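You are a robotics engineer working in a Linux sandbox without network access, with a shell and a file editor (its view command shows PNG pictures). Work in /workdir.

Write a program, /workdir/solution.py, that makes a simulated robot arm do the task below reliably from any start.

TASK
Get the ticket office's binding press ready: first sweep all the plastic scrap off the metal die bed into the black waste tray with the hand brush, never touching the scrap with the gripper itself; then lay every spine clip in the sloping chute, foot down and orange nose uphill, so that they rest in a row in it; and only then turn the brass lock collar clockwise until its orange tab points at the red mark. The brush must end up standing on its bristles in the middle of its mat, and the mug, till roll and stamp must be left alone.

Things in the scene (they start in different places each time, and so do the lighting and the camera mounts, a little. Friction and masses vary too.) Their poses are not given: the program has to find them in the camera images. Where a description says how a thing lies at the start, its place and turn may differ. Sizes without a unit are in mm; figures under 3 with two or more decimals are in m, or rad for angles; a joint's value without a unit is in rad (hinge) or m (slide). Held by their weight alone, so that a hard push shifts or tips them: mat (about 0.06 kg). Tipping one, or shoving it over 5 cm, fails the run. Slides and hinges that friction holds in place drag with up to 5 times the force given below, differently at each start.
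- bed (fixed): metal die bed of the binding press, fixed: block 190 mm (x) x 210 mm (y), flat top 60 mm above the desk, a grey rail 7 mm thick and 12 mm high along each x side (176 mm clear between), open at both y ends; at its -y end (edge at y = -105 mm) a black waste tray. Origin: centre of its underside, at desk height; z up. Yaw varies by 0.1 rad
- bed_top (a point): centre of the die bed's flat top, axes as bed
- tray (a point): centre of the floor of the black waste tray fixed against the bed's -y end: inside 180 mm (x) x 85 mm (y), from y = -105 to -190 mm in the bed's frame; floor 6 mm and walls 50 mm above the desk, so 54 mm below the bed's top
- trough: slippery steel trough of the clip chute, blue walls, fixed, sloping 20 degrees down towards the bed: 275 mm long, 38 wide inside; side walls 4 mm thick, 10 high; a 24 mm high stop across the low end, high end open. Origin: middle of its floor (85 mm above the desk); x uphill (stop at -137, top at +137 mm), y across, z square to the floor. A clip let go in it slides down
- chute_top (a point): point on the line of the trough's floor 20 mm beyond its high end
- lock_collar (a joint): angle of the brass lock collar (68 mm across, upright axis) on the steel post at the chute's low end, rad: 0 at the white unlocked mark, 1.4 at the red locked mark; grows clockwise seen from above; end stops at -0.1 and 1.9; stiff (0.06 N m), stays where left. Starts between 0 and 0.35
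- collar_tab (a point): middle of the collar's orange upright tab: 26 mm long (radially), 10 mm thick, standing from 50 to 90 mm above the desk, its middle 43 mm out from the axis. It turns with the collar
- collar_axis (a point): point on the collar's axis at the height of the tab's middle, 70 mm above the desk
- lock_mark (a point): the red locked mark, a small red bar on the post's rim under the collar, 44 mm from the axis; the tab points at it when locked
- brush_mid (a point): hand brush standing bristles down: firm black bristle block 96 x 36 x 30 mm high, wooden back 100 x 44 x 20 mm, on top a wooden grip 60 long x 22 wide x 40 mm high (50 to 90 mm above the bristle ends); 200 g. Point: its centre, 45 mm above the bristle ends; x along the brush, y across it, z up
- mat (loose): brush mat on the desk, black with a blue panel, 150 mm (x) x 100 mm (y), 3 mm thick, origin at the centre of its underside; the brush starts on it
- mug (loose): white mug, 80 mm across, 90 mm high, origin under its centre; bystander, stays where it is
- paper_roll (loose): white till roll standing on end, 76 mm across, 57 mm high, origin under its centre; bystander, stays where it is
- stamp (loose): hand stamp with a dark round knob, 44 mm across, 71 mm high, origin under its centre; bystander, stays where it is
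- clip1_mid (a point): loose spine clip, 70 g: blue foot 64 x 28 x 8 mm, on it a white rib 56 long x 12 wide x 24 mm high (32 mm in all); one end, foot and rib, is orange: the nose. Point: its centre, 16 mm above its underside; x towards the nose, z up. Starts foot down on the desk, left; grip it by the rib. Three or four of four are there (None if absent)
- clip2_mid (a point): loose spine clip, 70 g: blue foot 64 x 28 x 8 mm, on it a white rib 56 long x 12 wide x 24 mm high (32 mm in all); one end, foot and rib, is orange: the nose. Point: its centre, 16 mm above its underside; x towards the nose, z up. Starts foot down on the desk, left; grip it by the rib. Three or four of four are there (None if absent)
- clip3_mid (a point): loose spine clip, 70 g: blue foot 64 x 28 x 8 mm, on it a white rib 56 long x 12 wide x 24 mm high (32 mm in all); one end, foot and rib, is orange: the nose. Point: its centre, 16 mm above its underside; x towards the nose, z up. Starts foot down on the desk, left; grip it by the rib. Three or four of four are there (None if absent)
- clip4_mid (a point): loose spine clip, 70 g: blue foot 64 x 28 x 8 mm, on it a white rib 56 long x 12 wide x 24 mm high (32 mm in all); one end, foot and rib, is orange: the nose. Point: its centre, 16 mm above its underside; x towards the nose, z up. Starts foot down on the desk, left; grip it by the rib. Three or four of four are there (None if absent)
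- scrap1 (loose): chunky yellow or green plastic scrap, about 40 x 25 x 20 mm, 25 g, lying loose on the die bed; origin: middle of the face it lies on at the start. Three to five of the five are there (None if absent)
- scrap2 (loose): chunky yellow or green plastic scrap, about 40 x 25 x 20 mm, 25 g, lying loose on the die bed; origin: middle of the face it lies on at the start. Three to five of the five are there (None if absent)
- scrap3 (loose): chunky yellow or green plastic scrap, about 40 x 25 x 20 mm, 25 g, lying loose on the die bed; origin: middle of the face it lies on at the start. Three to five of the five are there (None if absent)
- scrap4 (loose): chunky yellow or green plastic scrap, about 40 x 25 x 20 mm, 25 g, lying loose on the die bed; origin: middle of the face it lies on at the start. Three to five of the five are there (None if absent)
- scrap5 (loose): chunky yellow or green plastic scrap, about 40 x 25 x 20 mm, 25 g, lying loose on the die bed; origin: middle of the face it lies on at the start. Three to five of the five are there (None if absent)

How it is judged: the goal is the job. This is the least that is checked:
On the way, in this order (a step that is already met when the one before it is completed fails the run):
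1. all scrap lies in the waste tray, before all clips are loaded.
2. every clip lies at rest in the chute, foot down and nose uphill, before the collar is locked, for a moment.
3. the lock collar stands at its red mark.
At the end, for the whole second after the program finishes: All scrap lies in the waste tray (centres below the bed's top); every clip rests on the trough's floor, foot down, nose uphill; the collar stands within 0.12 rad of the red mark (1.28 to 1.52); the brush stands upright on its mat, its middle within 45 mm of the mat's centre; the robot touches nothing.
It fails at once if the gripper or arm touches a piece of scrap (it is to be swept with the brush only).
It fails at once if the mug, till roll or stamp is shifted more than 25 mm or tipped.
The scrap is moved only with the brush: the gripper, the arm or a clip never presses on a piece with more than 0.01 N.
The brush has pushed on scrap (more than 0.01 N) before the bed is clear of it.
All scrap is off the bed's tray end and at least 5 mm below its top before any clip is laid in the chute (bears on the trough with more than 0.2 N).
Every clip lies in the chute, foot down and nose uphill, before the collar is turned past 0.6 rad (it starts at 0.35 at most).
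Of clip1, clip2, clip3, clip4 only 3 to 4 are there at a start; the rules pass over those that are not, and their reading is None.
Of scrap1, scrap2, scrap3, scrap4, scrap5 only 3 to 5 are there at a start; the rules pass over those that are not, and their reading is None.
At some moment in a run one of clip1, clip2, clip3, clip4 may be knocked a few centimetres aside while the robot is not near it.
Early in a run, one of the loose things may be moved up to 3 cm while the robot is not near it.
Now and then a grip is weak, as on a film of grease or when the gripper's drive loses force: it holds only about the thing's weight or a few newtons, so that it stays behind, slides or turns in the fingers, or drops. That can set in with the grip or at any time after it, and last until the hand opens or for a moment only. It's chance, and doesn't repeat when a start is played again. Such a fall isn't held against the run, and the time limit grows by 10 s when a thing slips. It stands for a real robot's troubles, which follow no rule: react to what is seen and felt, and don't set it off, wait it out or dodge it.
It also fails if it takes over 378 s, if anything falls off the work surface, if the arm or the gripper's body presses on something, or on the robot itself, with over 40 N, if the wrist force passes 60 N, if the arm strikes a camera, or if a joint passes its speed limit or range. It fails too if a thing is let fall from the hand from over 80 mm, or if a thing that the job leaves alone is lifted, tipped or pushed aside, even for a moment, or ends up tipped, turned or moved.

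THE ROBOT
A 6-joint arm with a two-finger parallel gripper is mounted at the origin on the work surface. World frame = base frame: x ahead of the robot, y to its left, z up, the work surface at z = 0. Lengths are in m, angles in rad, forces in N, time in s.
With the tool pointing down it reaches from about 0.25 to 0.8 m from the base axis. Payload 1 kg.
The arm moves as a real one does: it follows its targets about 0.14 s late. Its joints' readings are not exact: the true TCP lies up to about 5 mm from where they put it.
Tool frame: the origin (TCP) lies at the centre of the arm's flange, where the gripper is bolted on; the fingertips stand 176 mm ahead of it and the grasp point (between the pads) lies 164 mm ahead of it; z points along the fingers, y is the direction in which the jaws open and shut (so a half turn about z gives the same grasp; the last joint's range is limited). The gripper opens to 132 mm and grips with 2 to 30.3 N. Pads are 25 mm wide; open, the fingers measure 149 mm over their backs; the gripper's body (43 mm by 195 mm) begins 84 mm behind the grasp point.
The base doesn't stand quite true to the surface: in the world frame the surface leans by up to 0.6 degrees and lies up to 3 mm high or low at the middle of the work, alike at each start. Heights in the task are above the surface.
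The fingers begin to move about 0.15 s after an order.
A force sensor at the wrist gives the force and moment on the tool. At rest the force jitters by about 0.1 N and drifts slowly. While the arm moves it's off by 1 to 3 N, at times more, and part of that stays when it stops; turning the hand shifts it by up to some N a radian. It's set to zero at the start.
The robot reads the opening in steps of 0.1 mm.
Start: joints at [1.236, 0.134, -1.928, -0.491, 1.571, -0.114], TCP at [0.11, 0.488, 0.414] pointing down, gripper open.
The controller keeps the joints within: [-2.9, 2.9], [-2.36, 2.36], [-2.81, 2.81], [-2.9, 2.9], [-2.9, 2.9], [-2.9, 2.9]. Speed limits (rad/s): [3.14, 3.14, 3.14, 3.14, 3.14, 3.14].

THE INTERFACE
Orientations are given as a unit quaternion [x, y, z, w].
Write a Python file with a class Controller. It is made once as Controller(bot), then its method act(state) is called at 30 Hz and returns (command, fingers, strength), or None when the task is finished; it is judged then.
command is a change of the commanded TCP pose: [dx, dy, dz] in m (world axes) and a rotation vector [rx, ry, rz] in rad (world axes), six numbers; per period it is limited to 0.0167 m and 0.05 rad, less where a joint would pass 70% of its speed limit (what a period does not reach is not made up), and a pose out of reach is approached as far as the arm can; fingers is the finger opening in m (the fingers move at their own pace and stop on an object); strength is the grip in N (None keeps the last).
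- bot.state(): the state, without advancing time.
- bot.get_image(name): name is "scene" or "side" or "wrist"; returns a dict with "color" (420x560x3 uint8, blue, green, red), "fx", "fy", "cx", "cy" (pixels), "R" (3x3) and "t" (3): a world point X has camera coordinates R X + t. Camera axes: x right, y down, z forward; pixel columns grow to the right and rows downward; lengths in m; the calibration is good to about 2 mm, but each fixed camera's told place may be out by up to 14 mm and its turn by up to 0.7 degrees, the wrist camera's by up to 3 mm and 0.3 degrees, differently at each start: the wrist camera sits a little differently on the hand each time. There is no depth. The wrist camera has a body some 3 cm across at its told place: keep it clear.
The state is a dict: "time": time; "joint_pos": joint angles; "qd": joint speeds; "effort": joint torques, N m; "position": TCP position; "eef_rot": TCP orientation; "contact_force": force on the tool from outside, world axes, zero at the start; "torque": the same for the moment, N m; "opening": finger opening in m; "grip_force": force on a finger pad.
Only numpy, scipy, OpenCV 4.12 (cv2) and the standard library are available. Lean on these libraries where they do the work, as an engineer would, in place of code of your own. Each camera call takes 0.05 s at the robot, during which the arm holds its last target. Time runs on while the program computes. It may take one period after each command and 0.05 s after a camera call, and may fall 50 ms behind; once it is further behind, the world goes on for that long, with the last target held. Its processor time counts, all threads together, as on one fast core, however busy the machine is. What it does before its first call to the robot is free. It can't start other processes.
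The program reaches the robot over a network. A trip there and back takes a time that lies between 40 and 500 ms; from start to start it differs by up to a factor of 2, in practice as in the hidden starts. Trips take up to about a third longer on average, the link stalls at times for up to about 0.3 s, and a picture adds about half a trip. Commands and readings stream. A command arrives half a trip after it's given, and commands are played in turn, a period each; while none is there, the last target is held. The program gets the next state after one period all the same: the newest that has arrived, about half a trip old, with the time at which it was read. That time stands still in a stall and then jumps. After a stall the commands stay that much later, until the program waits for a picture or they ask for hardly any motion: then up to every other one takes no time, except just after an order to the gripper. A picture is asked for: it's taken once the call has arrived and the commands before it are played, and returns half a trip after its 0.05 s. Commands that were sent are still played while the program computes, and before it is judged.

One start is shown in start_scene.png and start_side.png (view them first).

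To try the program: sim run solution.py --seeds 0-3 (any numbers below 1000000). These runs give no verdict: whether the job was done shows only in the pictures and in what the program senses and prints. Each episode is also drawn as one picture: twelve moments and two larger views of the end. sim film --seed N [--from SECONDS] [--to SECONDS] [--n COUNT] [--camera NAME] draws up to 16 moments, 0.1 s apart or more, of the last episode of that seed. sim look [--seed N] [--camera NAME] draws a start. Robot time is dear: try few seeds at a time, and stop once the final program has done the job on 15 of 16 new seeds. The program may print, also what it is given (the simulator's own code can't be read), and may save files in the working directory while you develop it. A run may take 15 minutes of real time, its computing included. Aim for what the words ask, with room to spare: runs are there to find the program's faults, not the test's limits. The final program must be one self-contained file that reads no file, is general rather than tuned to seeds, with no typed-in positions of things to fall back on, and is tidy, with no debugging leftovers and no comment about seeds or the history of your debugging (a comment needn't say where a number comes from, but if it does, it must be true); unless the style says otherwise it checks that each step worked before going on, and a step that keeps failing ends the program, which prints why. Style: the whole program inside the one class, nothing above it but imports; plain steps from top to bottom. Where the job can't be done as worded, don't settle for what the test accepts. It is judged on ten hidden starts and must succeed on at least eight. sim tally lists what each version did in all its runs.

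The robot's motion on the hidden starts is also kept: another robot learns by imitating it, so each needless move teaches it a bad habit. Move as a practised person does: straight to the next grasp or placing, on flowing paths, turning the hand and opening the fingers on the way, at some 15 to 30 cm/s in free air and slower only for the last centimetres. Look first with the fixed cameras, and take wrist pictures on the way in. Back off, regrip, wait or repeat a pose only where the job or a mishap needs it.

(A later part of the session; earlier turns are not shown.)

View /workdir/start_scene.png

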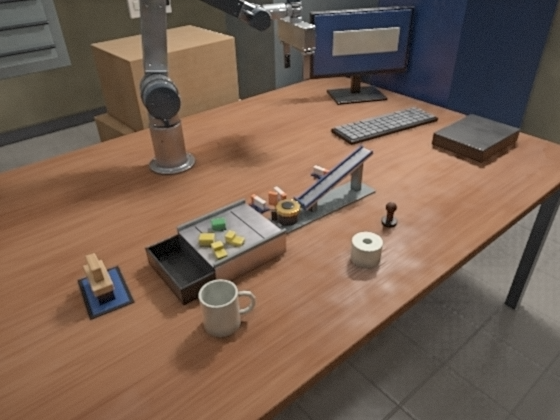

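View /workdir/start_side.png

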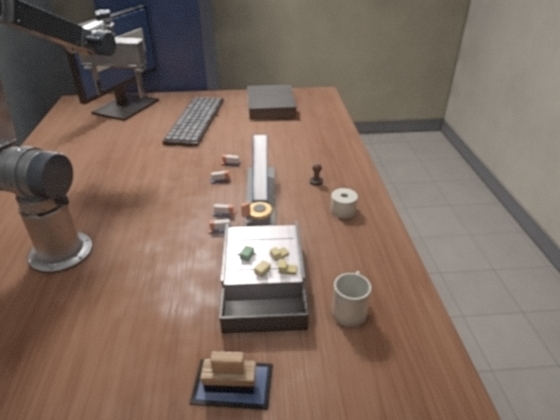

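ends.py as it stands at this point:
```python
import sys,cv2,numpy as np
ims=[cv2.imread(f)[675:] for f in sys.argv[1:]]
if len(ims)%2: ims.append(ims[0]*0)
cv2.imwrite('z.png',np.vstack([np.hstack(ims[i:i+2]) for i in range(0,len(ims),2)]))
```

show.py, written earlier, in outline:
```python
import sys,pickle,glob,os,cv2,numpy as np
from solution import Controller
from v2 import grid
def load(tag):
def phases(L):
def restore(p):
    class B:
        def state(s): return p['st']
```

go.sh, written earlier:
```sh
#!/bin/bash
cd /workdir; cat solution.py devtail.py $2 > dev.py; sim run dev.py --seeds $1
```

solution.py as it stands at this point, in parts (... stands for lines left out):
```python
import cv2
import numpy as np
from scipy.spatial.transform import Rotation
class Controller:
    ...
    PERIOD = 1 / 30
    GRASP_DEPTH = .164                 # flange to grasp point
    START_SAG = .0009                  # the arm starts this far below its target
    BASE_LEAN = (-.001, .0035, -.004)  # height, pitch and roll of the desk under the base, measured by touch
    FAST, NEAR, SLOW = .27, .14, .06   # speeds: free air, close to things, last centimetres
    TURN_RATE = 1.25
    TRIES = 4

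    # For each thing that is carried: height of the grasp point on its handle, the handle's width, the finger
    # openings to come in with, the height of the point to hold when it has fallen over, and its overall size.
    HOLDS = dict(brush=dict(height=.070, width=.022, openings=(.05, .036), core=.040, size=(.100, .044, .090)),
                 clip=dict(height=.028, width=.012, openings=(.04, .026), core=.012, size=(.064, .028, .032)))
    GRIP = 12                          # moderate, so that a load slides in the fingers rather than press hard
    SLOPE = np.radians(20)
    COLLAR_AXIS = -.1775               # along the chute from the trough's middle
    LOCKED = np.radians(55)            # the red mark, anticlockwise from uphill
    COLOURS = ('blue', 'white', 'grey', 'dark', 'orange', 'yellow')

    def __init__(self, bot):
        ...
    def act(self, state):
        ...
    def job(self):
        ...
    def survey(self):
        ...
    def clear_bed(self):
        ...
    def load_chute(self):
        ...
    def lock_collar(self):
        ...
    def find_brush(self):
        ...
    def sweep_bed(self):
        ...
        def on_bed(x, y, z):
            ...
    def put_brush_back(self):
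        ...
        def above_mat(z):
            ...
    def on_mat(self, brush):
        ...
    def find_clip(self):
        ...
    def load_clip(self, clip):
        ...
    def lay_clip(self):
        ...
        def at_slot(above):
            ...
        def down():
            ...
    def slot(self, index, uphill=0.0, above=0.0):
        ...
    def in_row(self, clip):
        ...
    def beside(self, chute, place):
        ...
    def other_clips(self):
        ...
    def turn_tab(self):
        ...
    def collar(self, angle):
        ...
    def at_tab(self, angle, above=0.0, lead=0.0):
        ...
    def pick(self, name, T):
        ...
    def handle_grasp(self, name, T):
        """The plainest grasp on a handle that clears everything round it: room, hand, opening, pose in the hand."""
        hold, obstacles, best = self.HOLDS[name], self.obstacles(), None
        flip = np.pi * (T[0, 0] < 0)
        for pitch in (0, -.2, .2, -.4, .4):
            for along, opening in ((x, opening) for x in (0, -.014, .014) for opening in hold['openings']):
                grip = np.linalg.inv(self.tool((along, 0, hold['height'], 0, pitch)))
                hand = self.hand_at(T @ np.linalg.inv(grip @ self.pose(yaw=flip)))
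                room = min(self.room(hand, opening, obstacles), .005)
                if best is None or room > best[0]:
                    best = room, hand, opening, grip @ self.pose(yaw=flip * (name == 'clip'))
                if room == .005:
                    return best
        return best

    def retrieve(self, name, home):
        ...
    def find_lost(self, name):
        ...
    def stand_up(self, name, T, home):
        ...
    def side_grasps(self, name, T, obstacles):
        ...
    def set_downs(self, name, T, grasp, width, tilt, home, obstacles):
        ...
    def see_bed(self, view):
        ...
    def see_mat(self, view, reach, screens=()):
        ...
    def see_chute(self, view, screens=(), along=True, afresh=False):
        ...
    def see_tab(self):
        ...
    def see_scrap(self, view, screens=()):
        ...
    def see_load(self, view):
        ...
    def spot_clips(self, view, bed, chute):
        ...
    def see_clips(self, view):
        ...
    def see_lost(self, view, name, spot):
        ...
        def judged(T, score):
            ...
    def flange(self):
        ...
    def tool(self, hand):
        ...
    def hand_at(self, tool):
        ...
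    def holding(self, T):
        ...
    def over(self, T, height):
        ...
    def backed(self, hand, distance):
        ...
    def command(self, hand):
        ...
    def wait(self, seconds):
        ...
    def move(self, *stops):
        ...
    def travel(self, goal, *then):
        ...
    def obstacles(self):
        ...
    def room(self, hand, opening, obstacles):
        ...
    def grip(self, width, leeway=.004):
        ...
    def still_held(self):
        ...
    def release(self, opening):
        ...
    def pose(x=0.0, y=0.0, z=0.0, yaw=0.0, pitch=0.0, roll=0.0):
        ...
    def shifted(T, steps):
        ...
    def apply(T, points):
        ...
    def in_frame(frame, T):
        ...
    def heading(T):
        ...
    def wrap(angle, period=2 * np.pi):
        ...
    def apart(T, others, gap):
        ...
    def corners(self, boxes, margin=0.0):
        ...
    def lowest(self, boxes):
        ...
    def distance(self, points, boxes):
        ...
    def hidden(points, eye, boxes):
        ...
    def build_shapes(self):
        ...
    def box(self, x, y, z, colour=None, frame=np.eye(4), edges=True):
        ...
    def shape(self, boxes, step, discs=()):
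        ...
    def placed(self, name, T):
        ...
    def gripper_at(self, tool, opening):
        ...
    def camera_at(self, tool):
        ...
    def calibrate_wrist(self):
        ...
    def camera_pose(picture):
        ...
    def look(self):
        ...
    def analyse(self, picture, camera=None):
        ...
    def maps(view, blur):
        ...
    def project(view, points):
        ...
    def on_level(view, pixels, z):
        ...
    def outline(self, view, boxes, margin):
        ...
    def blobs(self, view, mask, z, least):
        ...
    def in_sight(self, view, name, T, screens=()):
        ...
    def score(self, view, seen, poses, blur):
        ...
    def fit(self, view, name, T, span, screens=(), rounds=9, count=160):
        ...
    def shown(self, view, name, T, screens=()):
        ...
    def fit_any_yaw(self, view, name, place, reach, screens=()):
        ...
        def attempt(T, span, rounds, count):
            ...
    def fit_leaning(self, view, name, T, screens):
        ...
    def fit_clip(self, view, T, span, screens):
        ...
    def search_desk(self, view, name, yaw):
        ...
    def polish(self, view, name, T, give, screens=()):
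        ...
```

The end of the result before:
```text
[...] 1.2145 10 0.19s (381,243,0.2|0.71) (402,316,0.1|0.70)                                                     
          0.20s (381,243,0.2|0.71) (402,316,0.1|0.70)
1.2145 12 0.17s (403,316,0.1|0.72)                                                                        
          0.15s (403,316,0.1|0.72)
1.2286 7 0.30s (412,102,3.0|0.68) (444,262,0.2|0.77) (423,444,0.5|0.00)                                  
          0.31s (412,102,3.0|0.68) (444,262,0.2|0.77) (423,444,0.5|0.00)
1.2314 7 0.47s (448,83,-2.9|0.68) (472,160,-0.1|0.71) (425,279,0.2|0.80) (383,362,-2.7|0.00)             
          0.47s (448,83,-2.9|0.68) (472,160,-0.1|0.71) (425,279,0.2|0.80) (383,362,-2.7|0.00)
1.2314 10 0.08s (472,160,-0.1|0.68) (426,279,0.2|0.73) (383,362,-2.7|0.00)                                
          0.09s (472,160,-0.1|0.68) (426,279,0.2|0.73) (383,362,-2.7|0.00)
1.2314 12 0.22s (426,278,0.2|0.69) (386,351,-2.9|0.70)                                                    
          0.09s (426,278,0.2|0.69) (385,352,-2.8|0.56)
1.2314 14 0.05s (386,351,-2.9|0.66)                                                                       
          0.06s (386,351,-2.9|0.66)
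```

```bash
cd /workdir && python3 - <<'E'
s=open('solution.py').read()
s=s.replace("clip=dict(height=.028, width=.012, openings=(.04, .026), core","clip=dict(height=.028, width=.012, openings=(.04, .026, .019), core")
s=s.replace("room = min(self.room(hand, opening, obstacles), .005)","room = min(self.room(hand, opening, obstacles), (opening - hold['width']) / 2, .005)")
open('solution.py','w').write(s)
E
awk 'length>120' solution.py; ./go.sh 200; md5sum solution.py; sim run solution.py --seeds 300-303
```

```text
seed 200: ran (53.3 s, 1.57 s of it while the program computed)
  peaks (forces smoothed over 0.04 s; joint_speed as a share of its limit): {'wrist_N': 4.55, 'joint_speed': 0.49}
  printed:
    tag 1.1637
    Done: bed swept, 3 clips laid, collar 0.02 rad off its mark.
seed 200 drawn, picture: /workdir/pics/film_54_200.png
1 run
8c6f65f3af63ffe7040c2ddd56c3894a  solution.py
seed 300: ran (62.9 s, 2.44 s of it while the program computed)
  peaks (forces smoothed over 0.04 s; joint_speed as a share of its limit): {'wrist_N': 6.53, 'joint_speed': 0.5}
  printed:
    Done: bed swept, 4 clips laid, collar 0.04 rad off its mark.
seed 301: ran (73.88 s, 5.07 s of it while the program computed)
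  peaks (forces smoothed over 0.04 s; joint_speed as a share of its limit): {'wrist_N': 11.3, 'joint_speed': 0.46}
  printed:
    The clip is not where it should be: looking for it.
    The clip is not where it should be: looking for it.
    The clip is not where it should be: looking for it.
    Done: bed swept, 4 clips laid, collar 0.02 rad off its mark.
seed 302: ran (65.45 s, 2.28 s of it while the program computed)
  peaks (forces smoothed over 0.04 s; joint_speed as a share of its limit): {'wrist_N': 9.84, 'joint_speed': 0.47}
  printed:
    Done: bed swept, 4 clips laid, collar 0.02 rad off its mark.
seed 303: ran (60.96 s, 1.85 s of it while the program computed)
  peaks (forces smoothed over 0.04 s; joint_speed as a share of its limit): {'wrist_N': 5.87, 'joint_speed': 0.48}
  printed:
    Done: bed swept, 4 clips laid, collar 0.01 rad off its mark.
seed 300 drawn, picture: /workdir/pics/film_58_300.png
seed 301 drawn, picture: /workdir/pics/film_58_301.png
seed 302 drawn, picture: /workdir/pics/film_58_302.png
seed 303 drawn, picture: /workdir/pics/film_58_303.png
4 run
```

View /workdir/pics/film_58_301.png

```bash
cd /workdir && sim film --seed 301 --from 22 --to 66 --n 16 --camera wrist; python3 ends.py pics/film_58_30[0-3].png
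```

View /workdir/z.png

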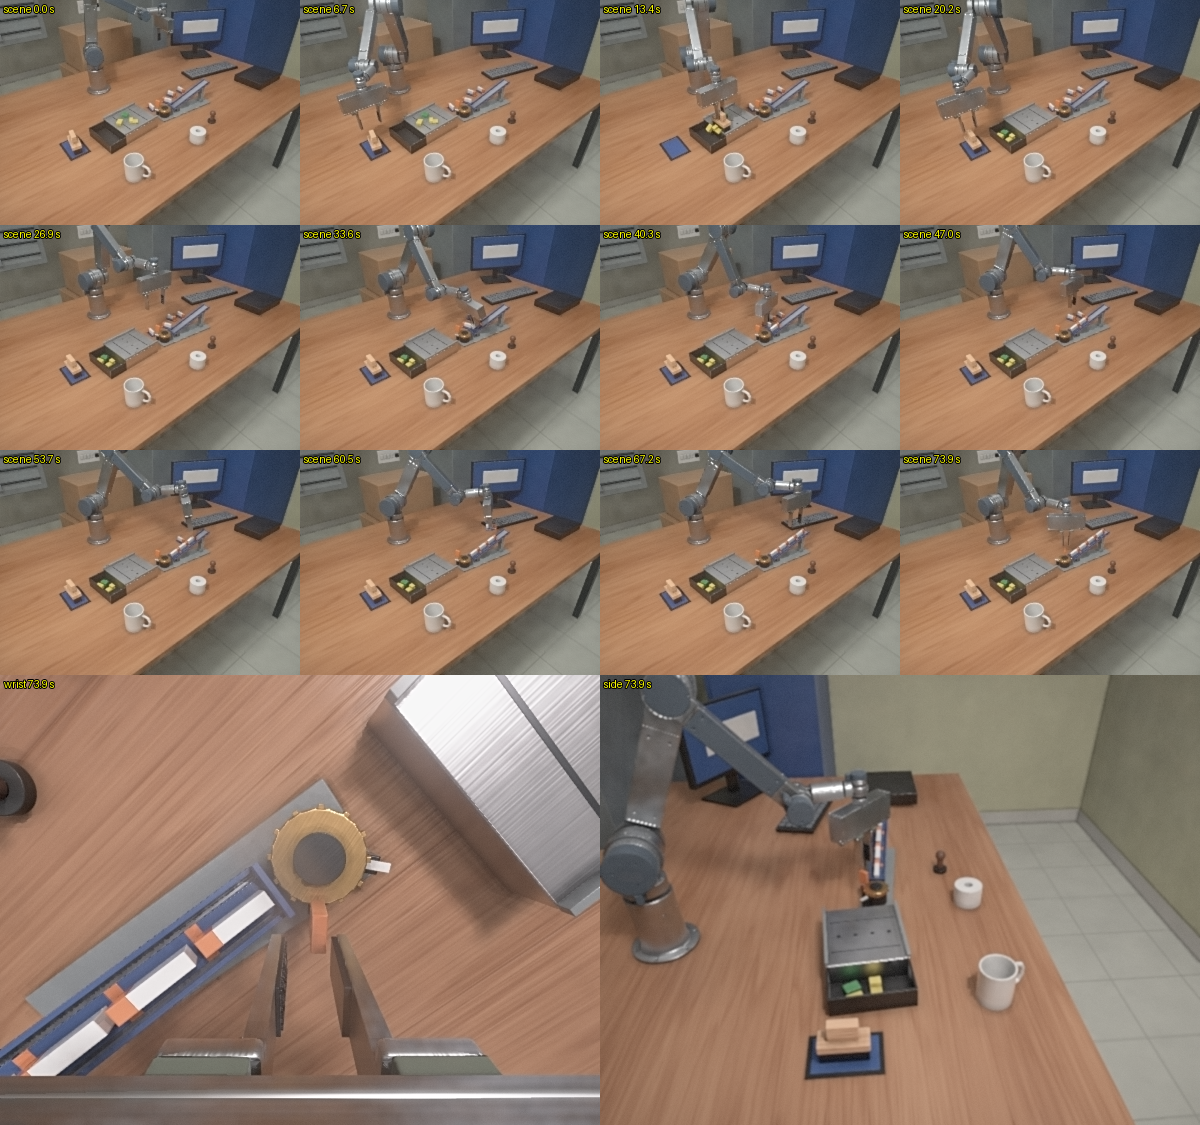

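```text
picture: /workdir/pics/part_5_301.png
```

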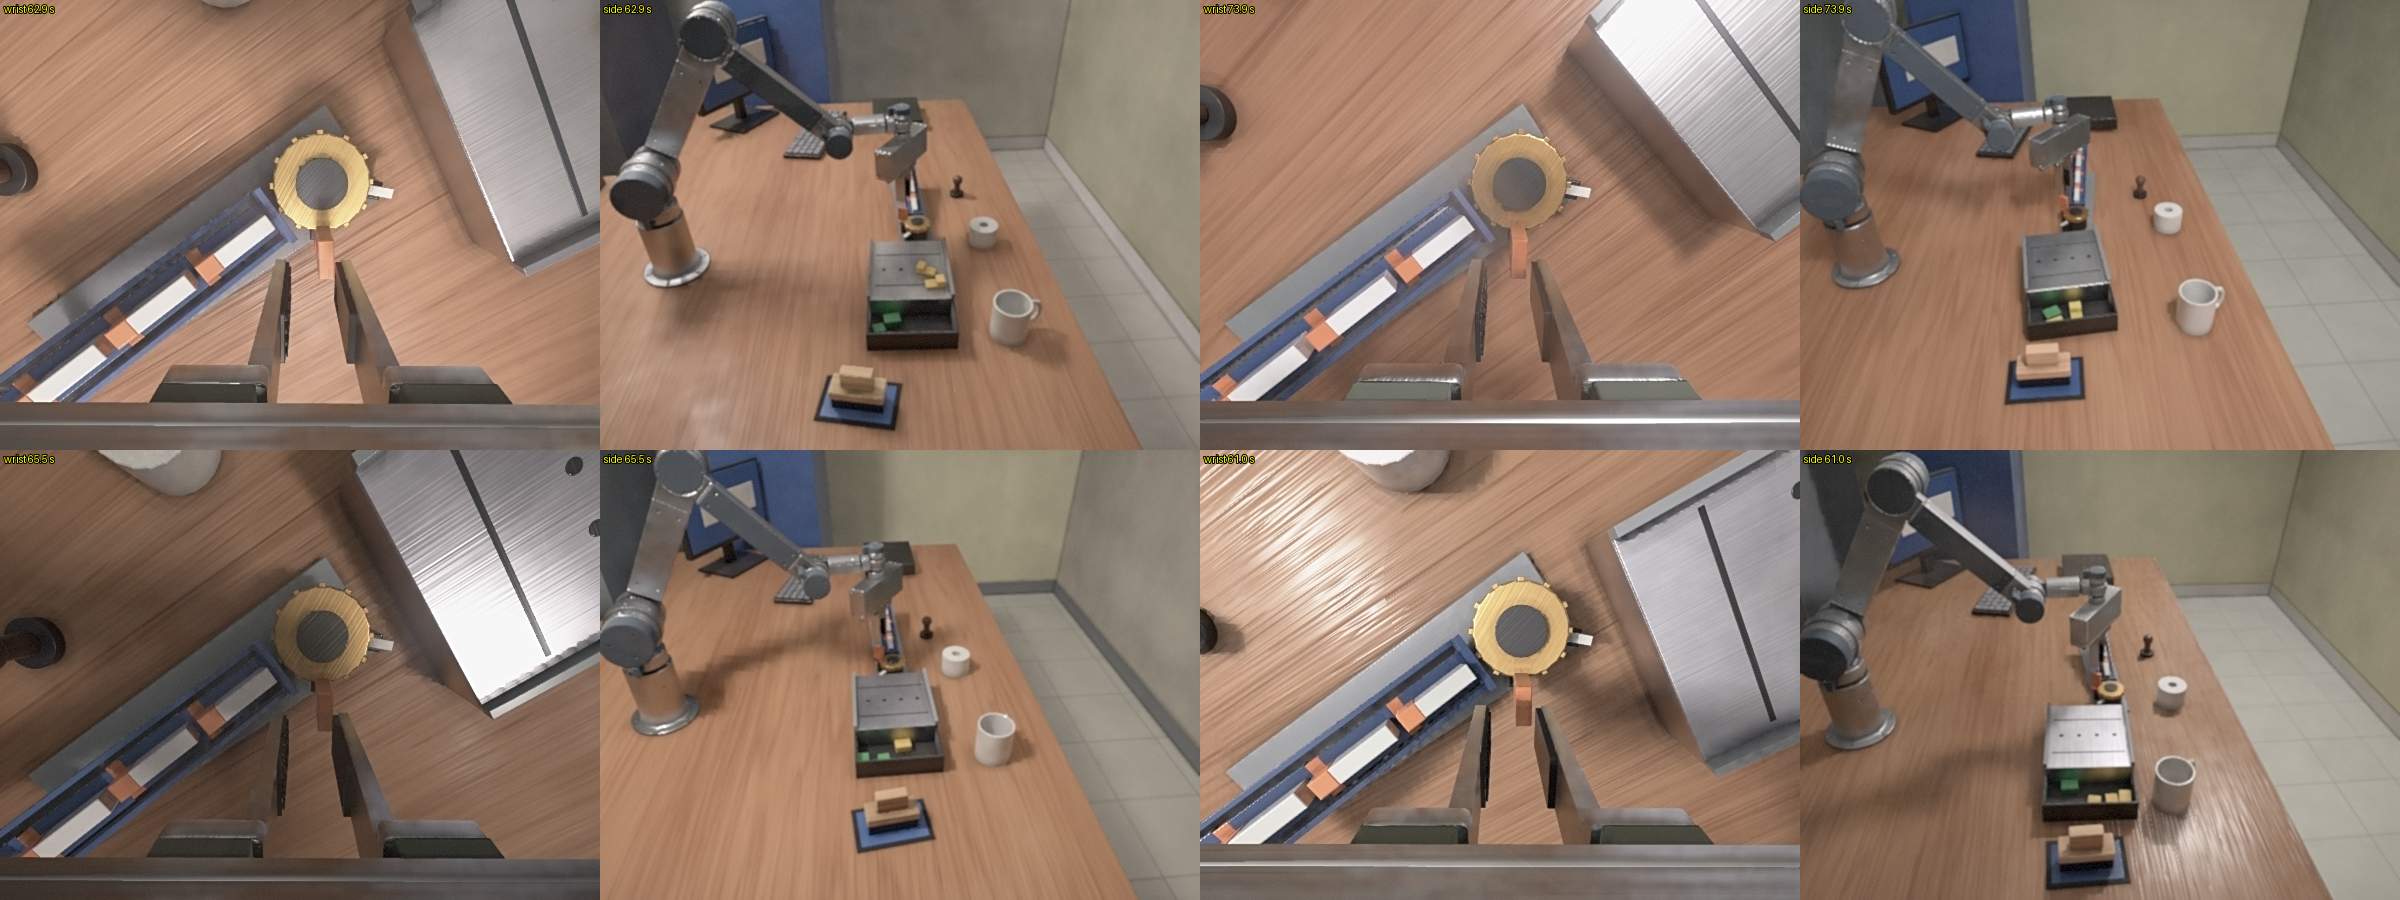

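```bash
cd /workdir && ./go.sh 300-301
```

View /workdir/pics/part_5_301.png

```text
seed 300: ran (62.88 s, 2.3 s of it while the program computed)
  peaks (forces smoothed over 0.04 s; joint_speed as a share of its limit): {'wrist_N': 6.49, 'joint_speed': 0.5}
  printed:
    tag 1.2266
    Done: bed swept, 4 clips laid, collar 0.04 rad off its mark.
seed 301: ran (69.23 s, 3.61 s of it while the program computed)
  peaks (forces smoothed over 0.04 s; joint_speed as a share of its limit): {'wrist_N': 11.16, 'joint_speed': 0.46}
  printed:
    tag 1.1959
    The clip is not where it should be: looking for it.
    lost clip 1.3s (array([0.422, 0.116, 0.   ]), array([0., 0., 1.])) 0.51
    lost clip 1.5s (array([0.421, 0.116, 0.   ]), array([0., 0., 1.])) 0.54
    The clip is not where it should be: looking for it.
    lost clip 0.8s (array([0.549, 0.326, 0.092]), array([-0.03, -0.34,  0.94])) 0.6
    Done: bed swept, 4 clips laid, collar 0.02 rad off its mark.
seed 300 drawn, picture: /workdir/pics/film_60_300.png
seed 301 drawn, picture: /workdir/pics/film_60_301.png
2 run
```

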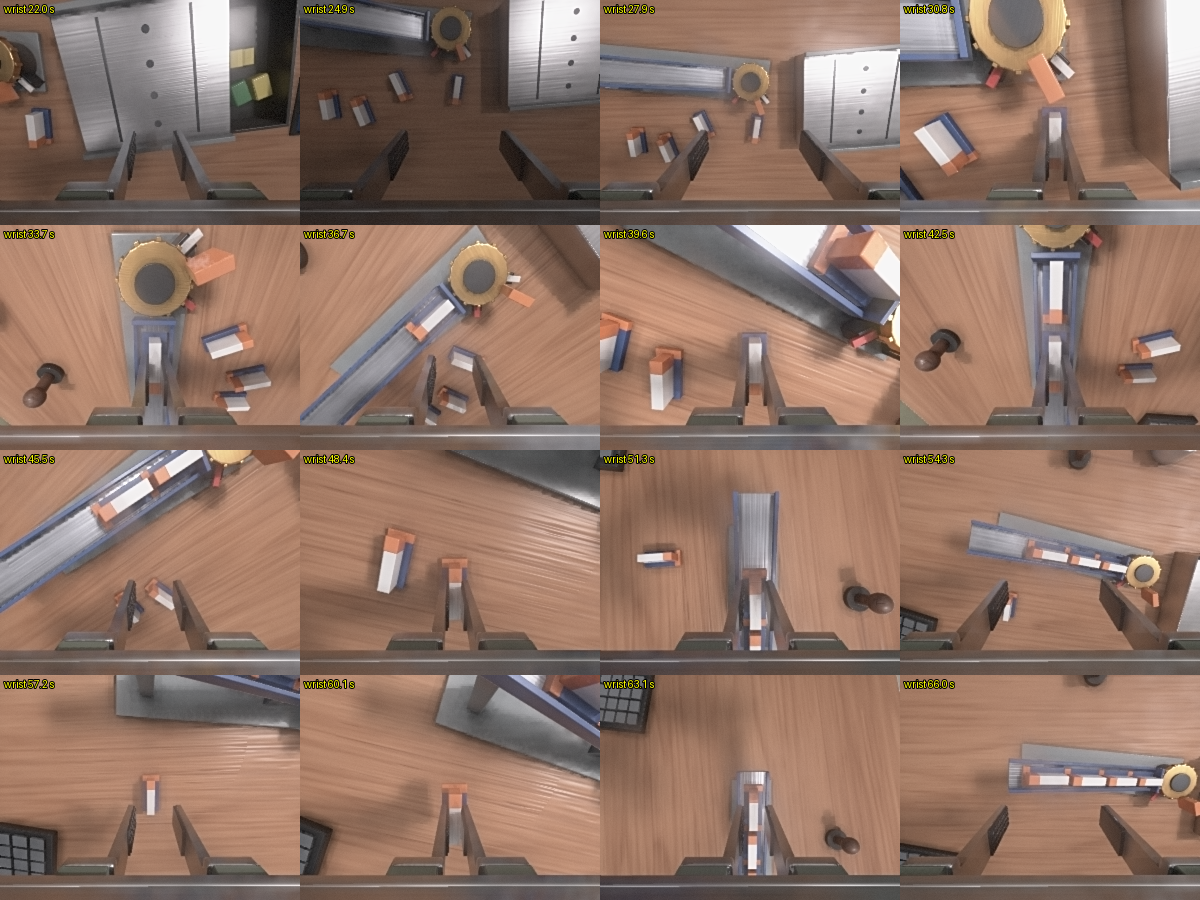

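```bash
cd /workdir && python3 show.py 1.2266 f 4 5 6; cp z.png z1.png; python3 show.py 1.1959 fn; python3 - <<'E'
from show import *
P,L=load('1.2266'); Q,_=load('1.1959')
cv2.imwrite('z.png',grid([p['color'] for p in P[3:7]]+[p['color'] for p in Q[7:19]],4))
E
```

View /workdir/z.png

```text
4 11.4 wrist sweep_bed brush 609.2 -59.3 95.4 -0.05 s0.53 | brush 608.1 -60.0 89.8 -0.05 s0.48 | bed 581.8 -123.7 0.0 -0.05 s0.73 | chute 613.7 249.0 0.0 1.60 s0.73
5 15.0 wrist sweep_bed brush 544.7 -222.8 86.5 -0.05 s0.55 | brush 545.1 -222.8 80.6 -0.05 s0.52 | bed 581.9 -122.3 0.0 -0.05 s0.72 | mat 461.7 -432.1 0.0 -0.21 s0.84
6 18.3 wrist put_brush_back brush 462.7 -434.0 3.0 -0.20 s0.58 | mat 462.7 -430.0 0.0 -0.21 s0.73
0 0.4 side job bed 494.1 -66.0 0.0 0.09 s0.68 | chute 546.6 313.8 0.0 1.48 s0.52 | mat 453.0 -365.0 0.0 0.00 s0.56 | clip 388.3 332.0 0.0 -0.01 s0.46 | clip 424.6 249.0 0.0 -2.73 s0.49 | clip 419.4 133.7 0.0 3.05 s0.51
1 0.9 scene job bed 511.2 -59.8 0.0 0.07 s0.60 | chute 561.3 319.5 0.0 1.48 s0.58 | mat 467.2 -359.9 0.0 -0.01 s0.56 | clip 439.8 260.9 0.0 -2.91 s0.48 | clip 436.8 132.2 0.0 2.99 s0.44 | clip 406.3 412.6 0.0 0.01 s0.41
2 1.4 wrist survey pads -1.0 -1.7 -0.4 0.00 s0.75
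3 6.4 wrist find_brush bed 494.7 -71.8 0.0 0.08 s0.56 | mat 453.1 -371.8 0.0 0.00 s0.40 | brush 462.3 -370.0 3.0 -0.17 s0.47 | brush 460.6 -378.8 3.0 0.07 s0.43 | brush 475.6 -371.5 3.0 0.25 s0.41 | mat 453.1 -371.8 0.0 0.00 s0.46
4 10.5 wrist sweep_bed brush 511.3 -5.6 95.8 0.09 s0.38 | brush 509.2 -5.9 89.3 0.09 s0.36 | bed 494.3 -74.1 0.0 0.08 s0.65 | chute 544.7 306.6 0.0 1.49 s0.76
5 16.8 wrist sweep_bed brush 470.4 -176.9 87.6 0.09 s0.45 | brush 468.8 -177.6 82.0 0.09 s0.42 | bed 494.4 -72.5 0.0 0.08 s0.67 | mat 453.0 -371.7 0.0 0.01 s0.79
6 19.8 wrist put_brush_back brush 452.8 -373.6 3.0 0.01 s0.44 | mat 453.2 -372.0 0.0 0.00 s0.48
7 22.7 wrist find_clip clip 378.4 324.8 0.0 0.19 s0.58 | clip 429.1 236.1 0.0 -2.78 s0.67 | clip 378.9 394.3 0.0 3.11 s0.35 | clip 384.6 326.5 0.0 0.23 s0.47 | clip 422.4 116.5 0.0 3.01 s0.49
8 24.9 wrist find_lost clip 421.7 115.9 0.0 3.00 s0.51
9 27.0 wrist find_lost clip 421.3 116.3 0.0 3.02 s0.54
10 32.2 wrist lay_clip chute 547.8 306.5 0.0 1.48 s0.70
11 34.8 wrist lay_clip clip 538.3 208.5 49.2 1.48 s0.61 | chute 547.3 306.5 0.0 1.48 s0.70
12 37.4 wrist find_clip clip 376.7 324.1 0.0 0.23 s0.65 | clip 391.4 393.8 0.0 -0.05 s0.74 | clip 430.0 235.2 0.0 -2.77 s0.54
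13 43.4 wrist lay_clip clip 542.3 267.8 70.8 1.49 s0.58 | chute 547.9 306.4 0.0 1.47 s0.70
14 46.0 wrist find_clip clip 391.7 393.4 0.0 -0.03 s0.67 | clip 377.4 323.6 0.0 0.25 s0.58
15 51.4 wrist lay_clip clip 549.7 327.3 92.6 1.49 s0.53 | chute 548.7 306.4 0.0 1.48 s0.63
16 54.4 wrist find_lost clip 548.7 326.3 92.2 1.49 s0.60
17 56.4 wrist find_clip clip 392.1 392.9 0.0 -0.03 s0.57
18 62.0 wrist lay_clip clip 556.2 386.8 114.4 1.48 s0.56 | chute 549.0 306.3 0.0 1.48 s0.55
19 64.1 wrist see_tab chute 546.8 305.8 0.0 1.48 s0.69 | tab 530.7 129.0 0.0 -2.78 s0.63
20 67.8 wrist see_tab chute 546.7 305.6 0.0 1.48 s0.72 | tab 530.8 128.9 0.0 2.42 s0.66
```

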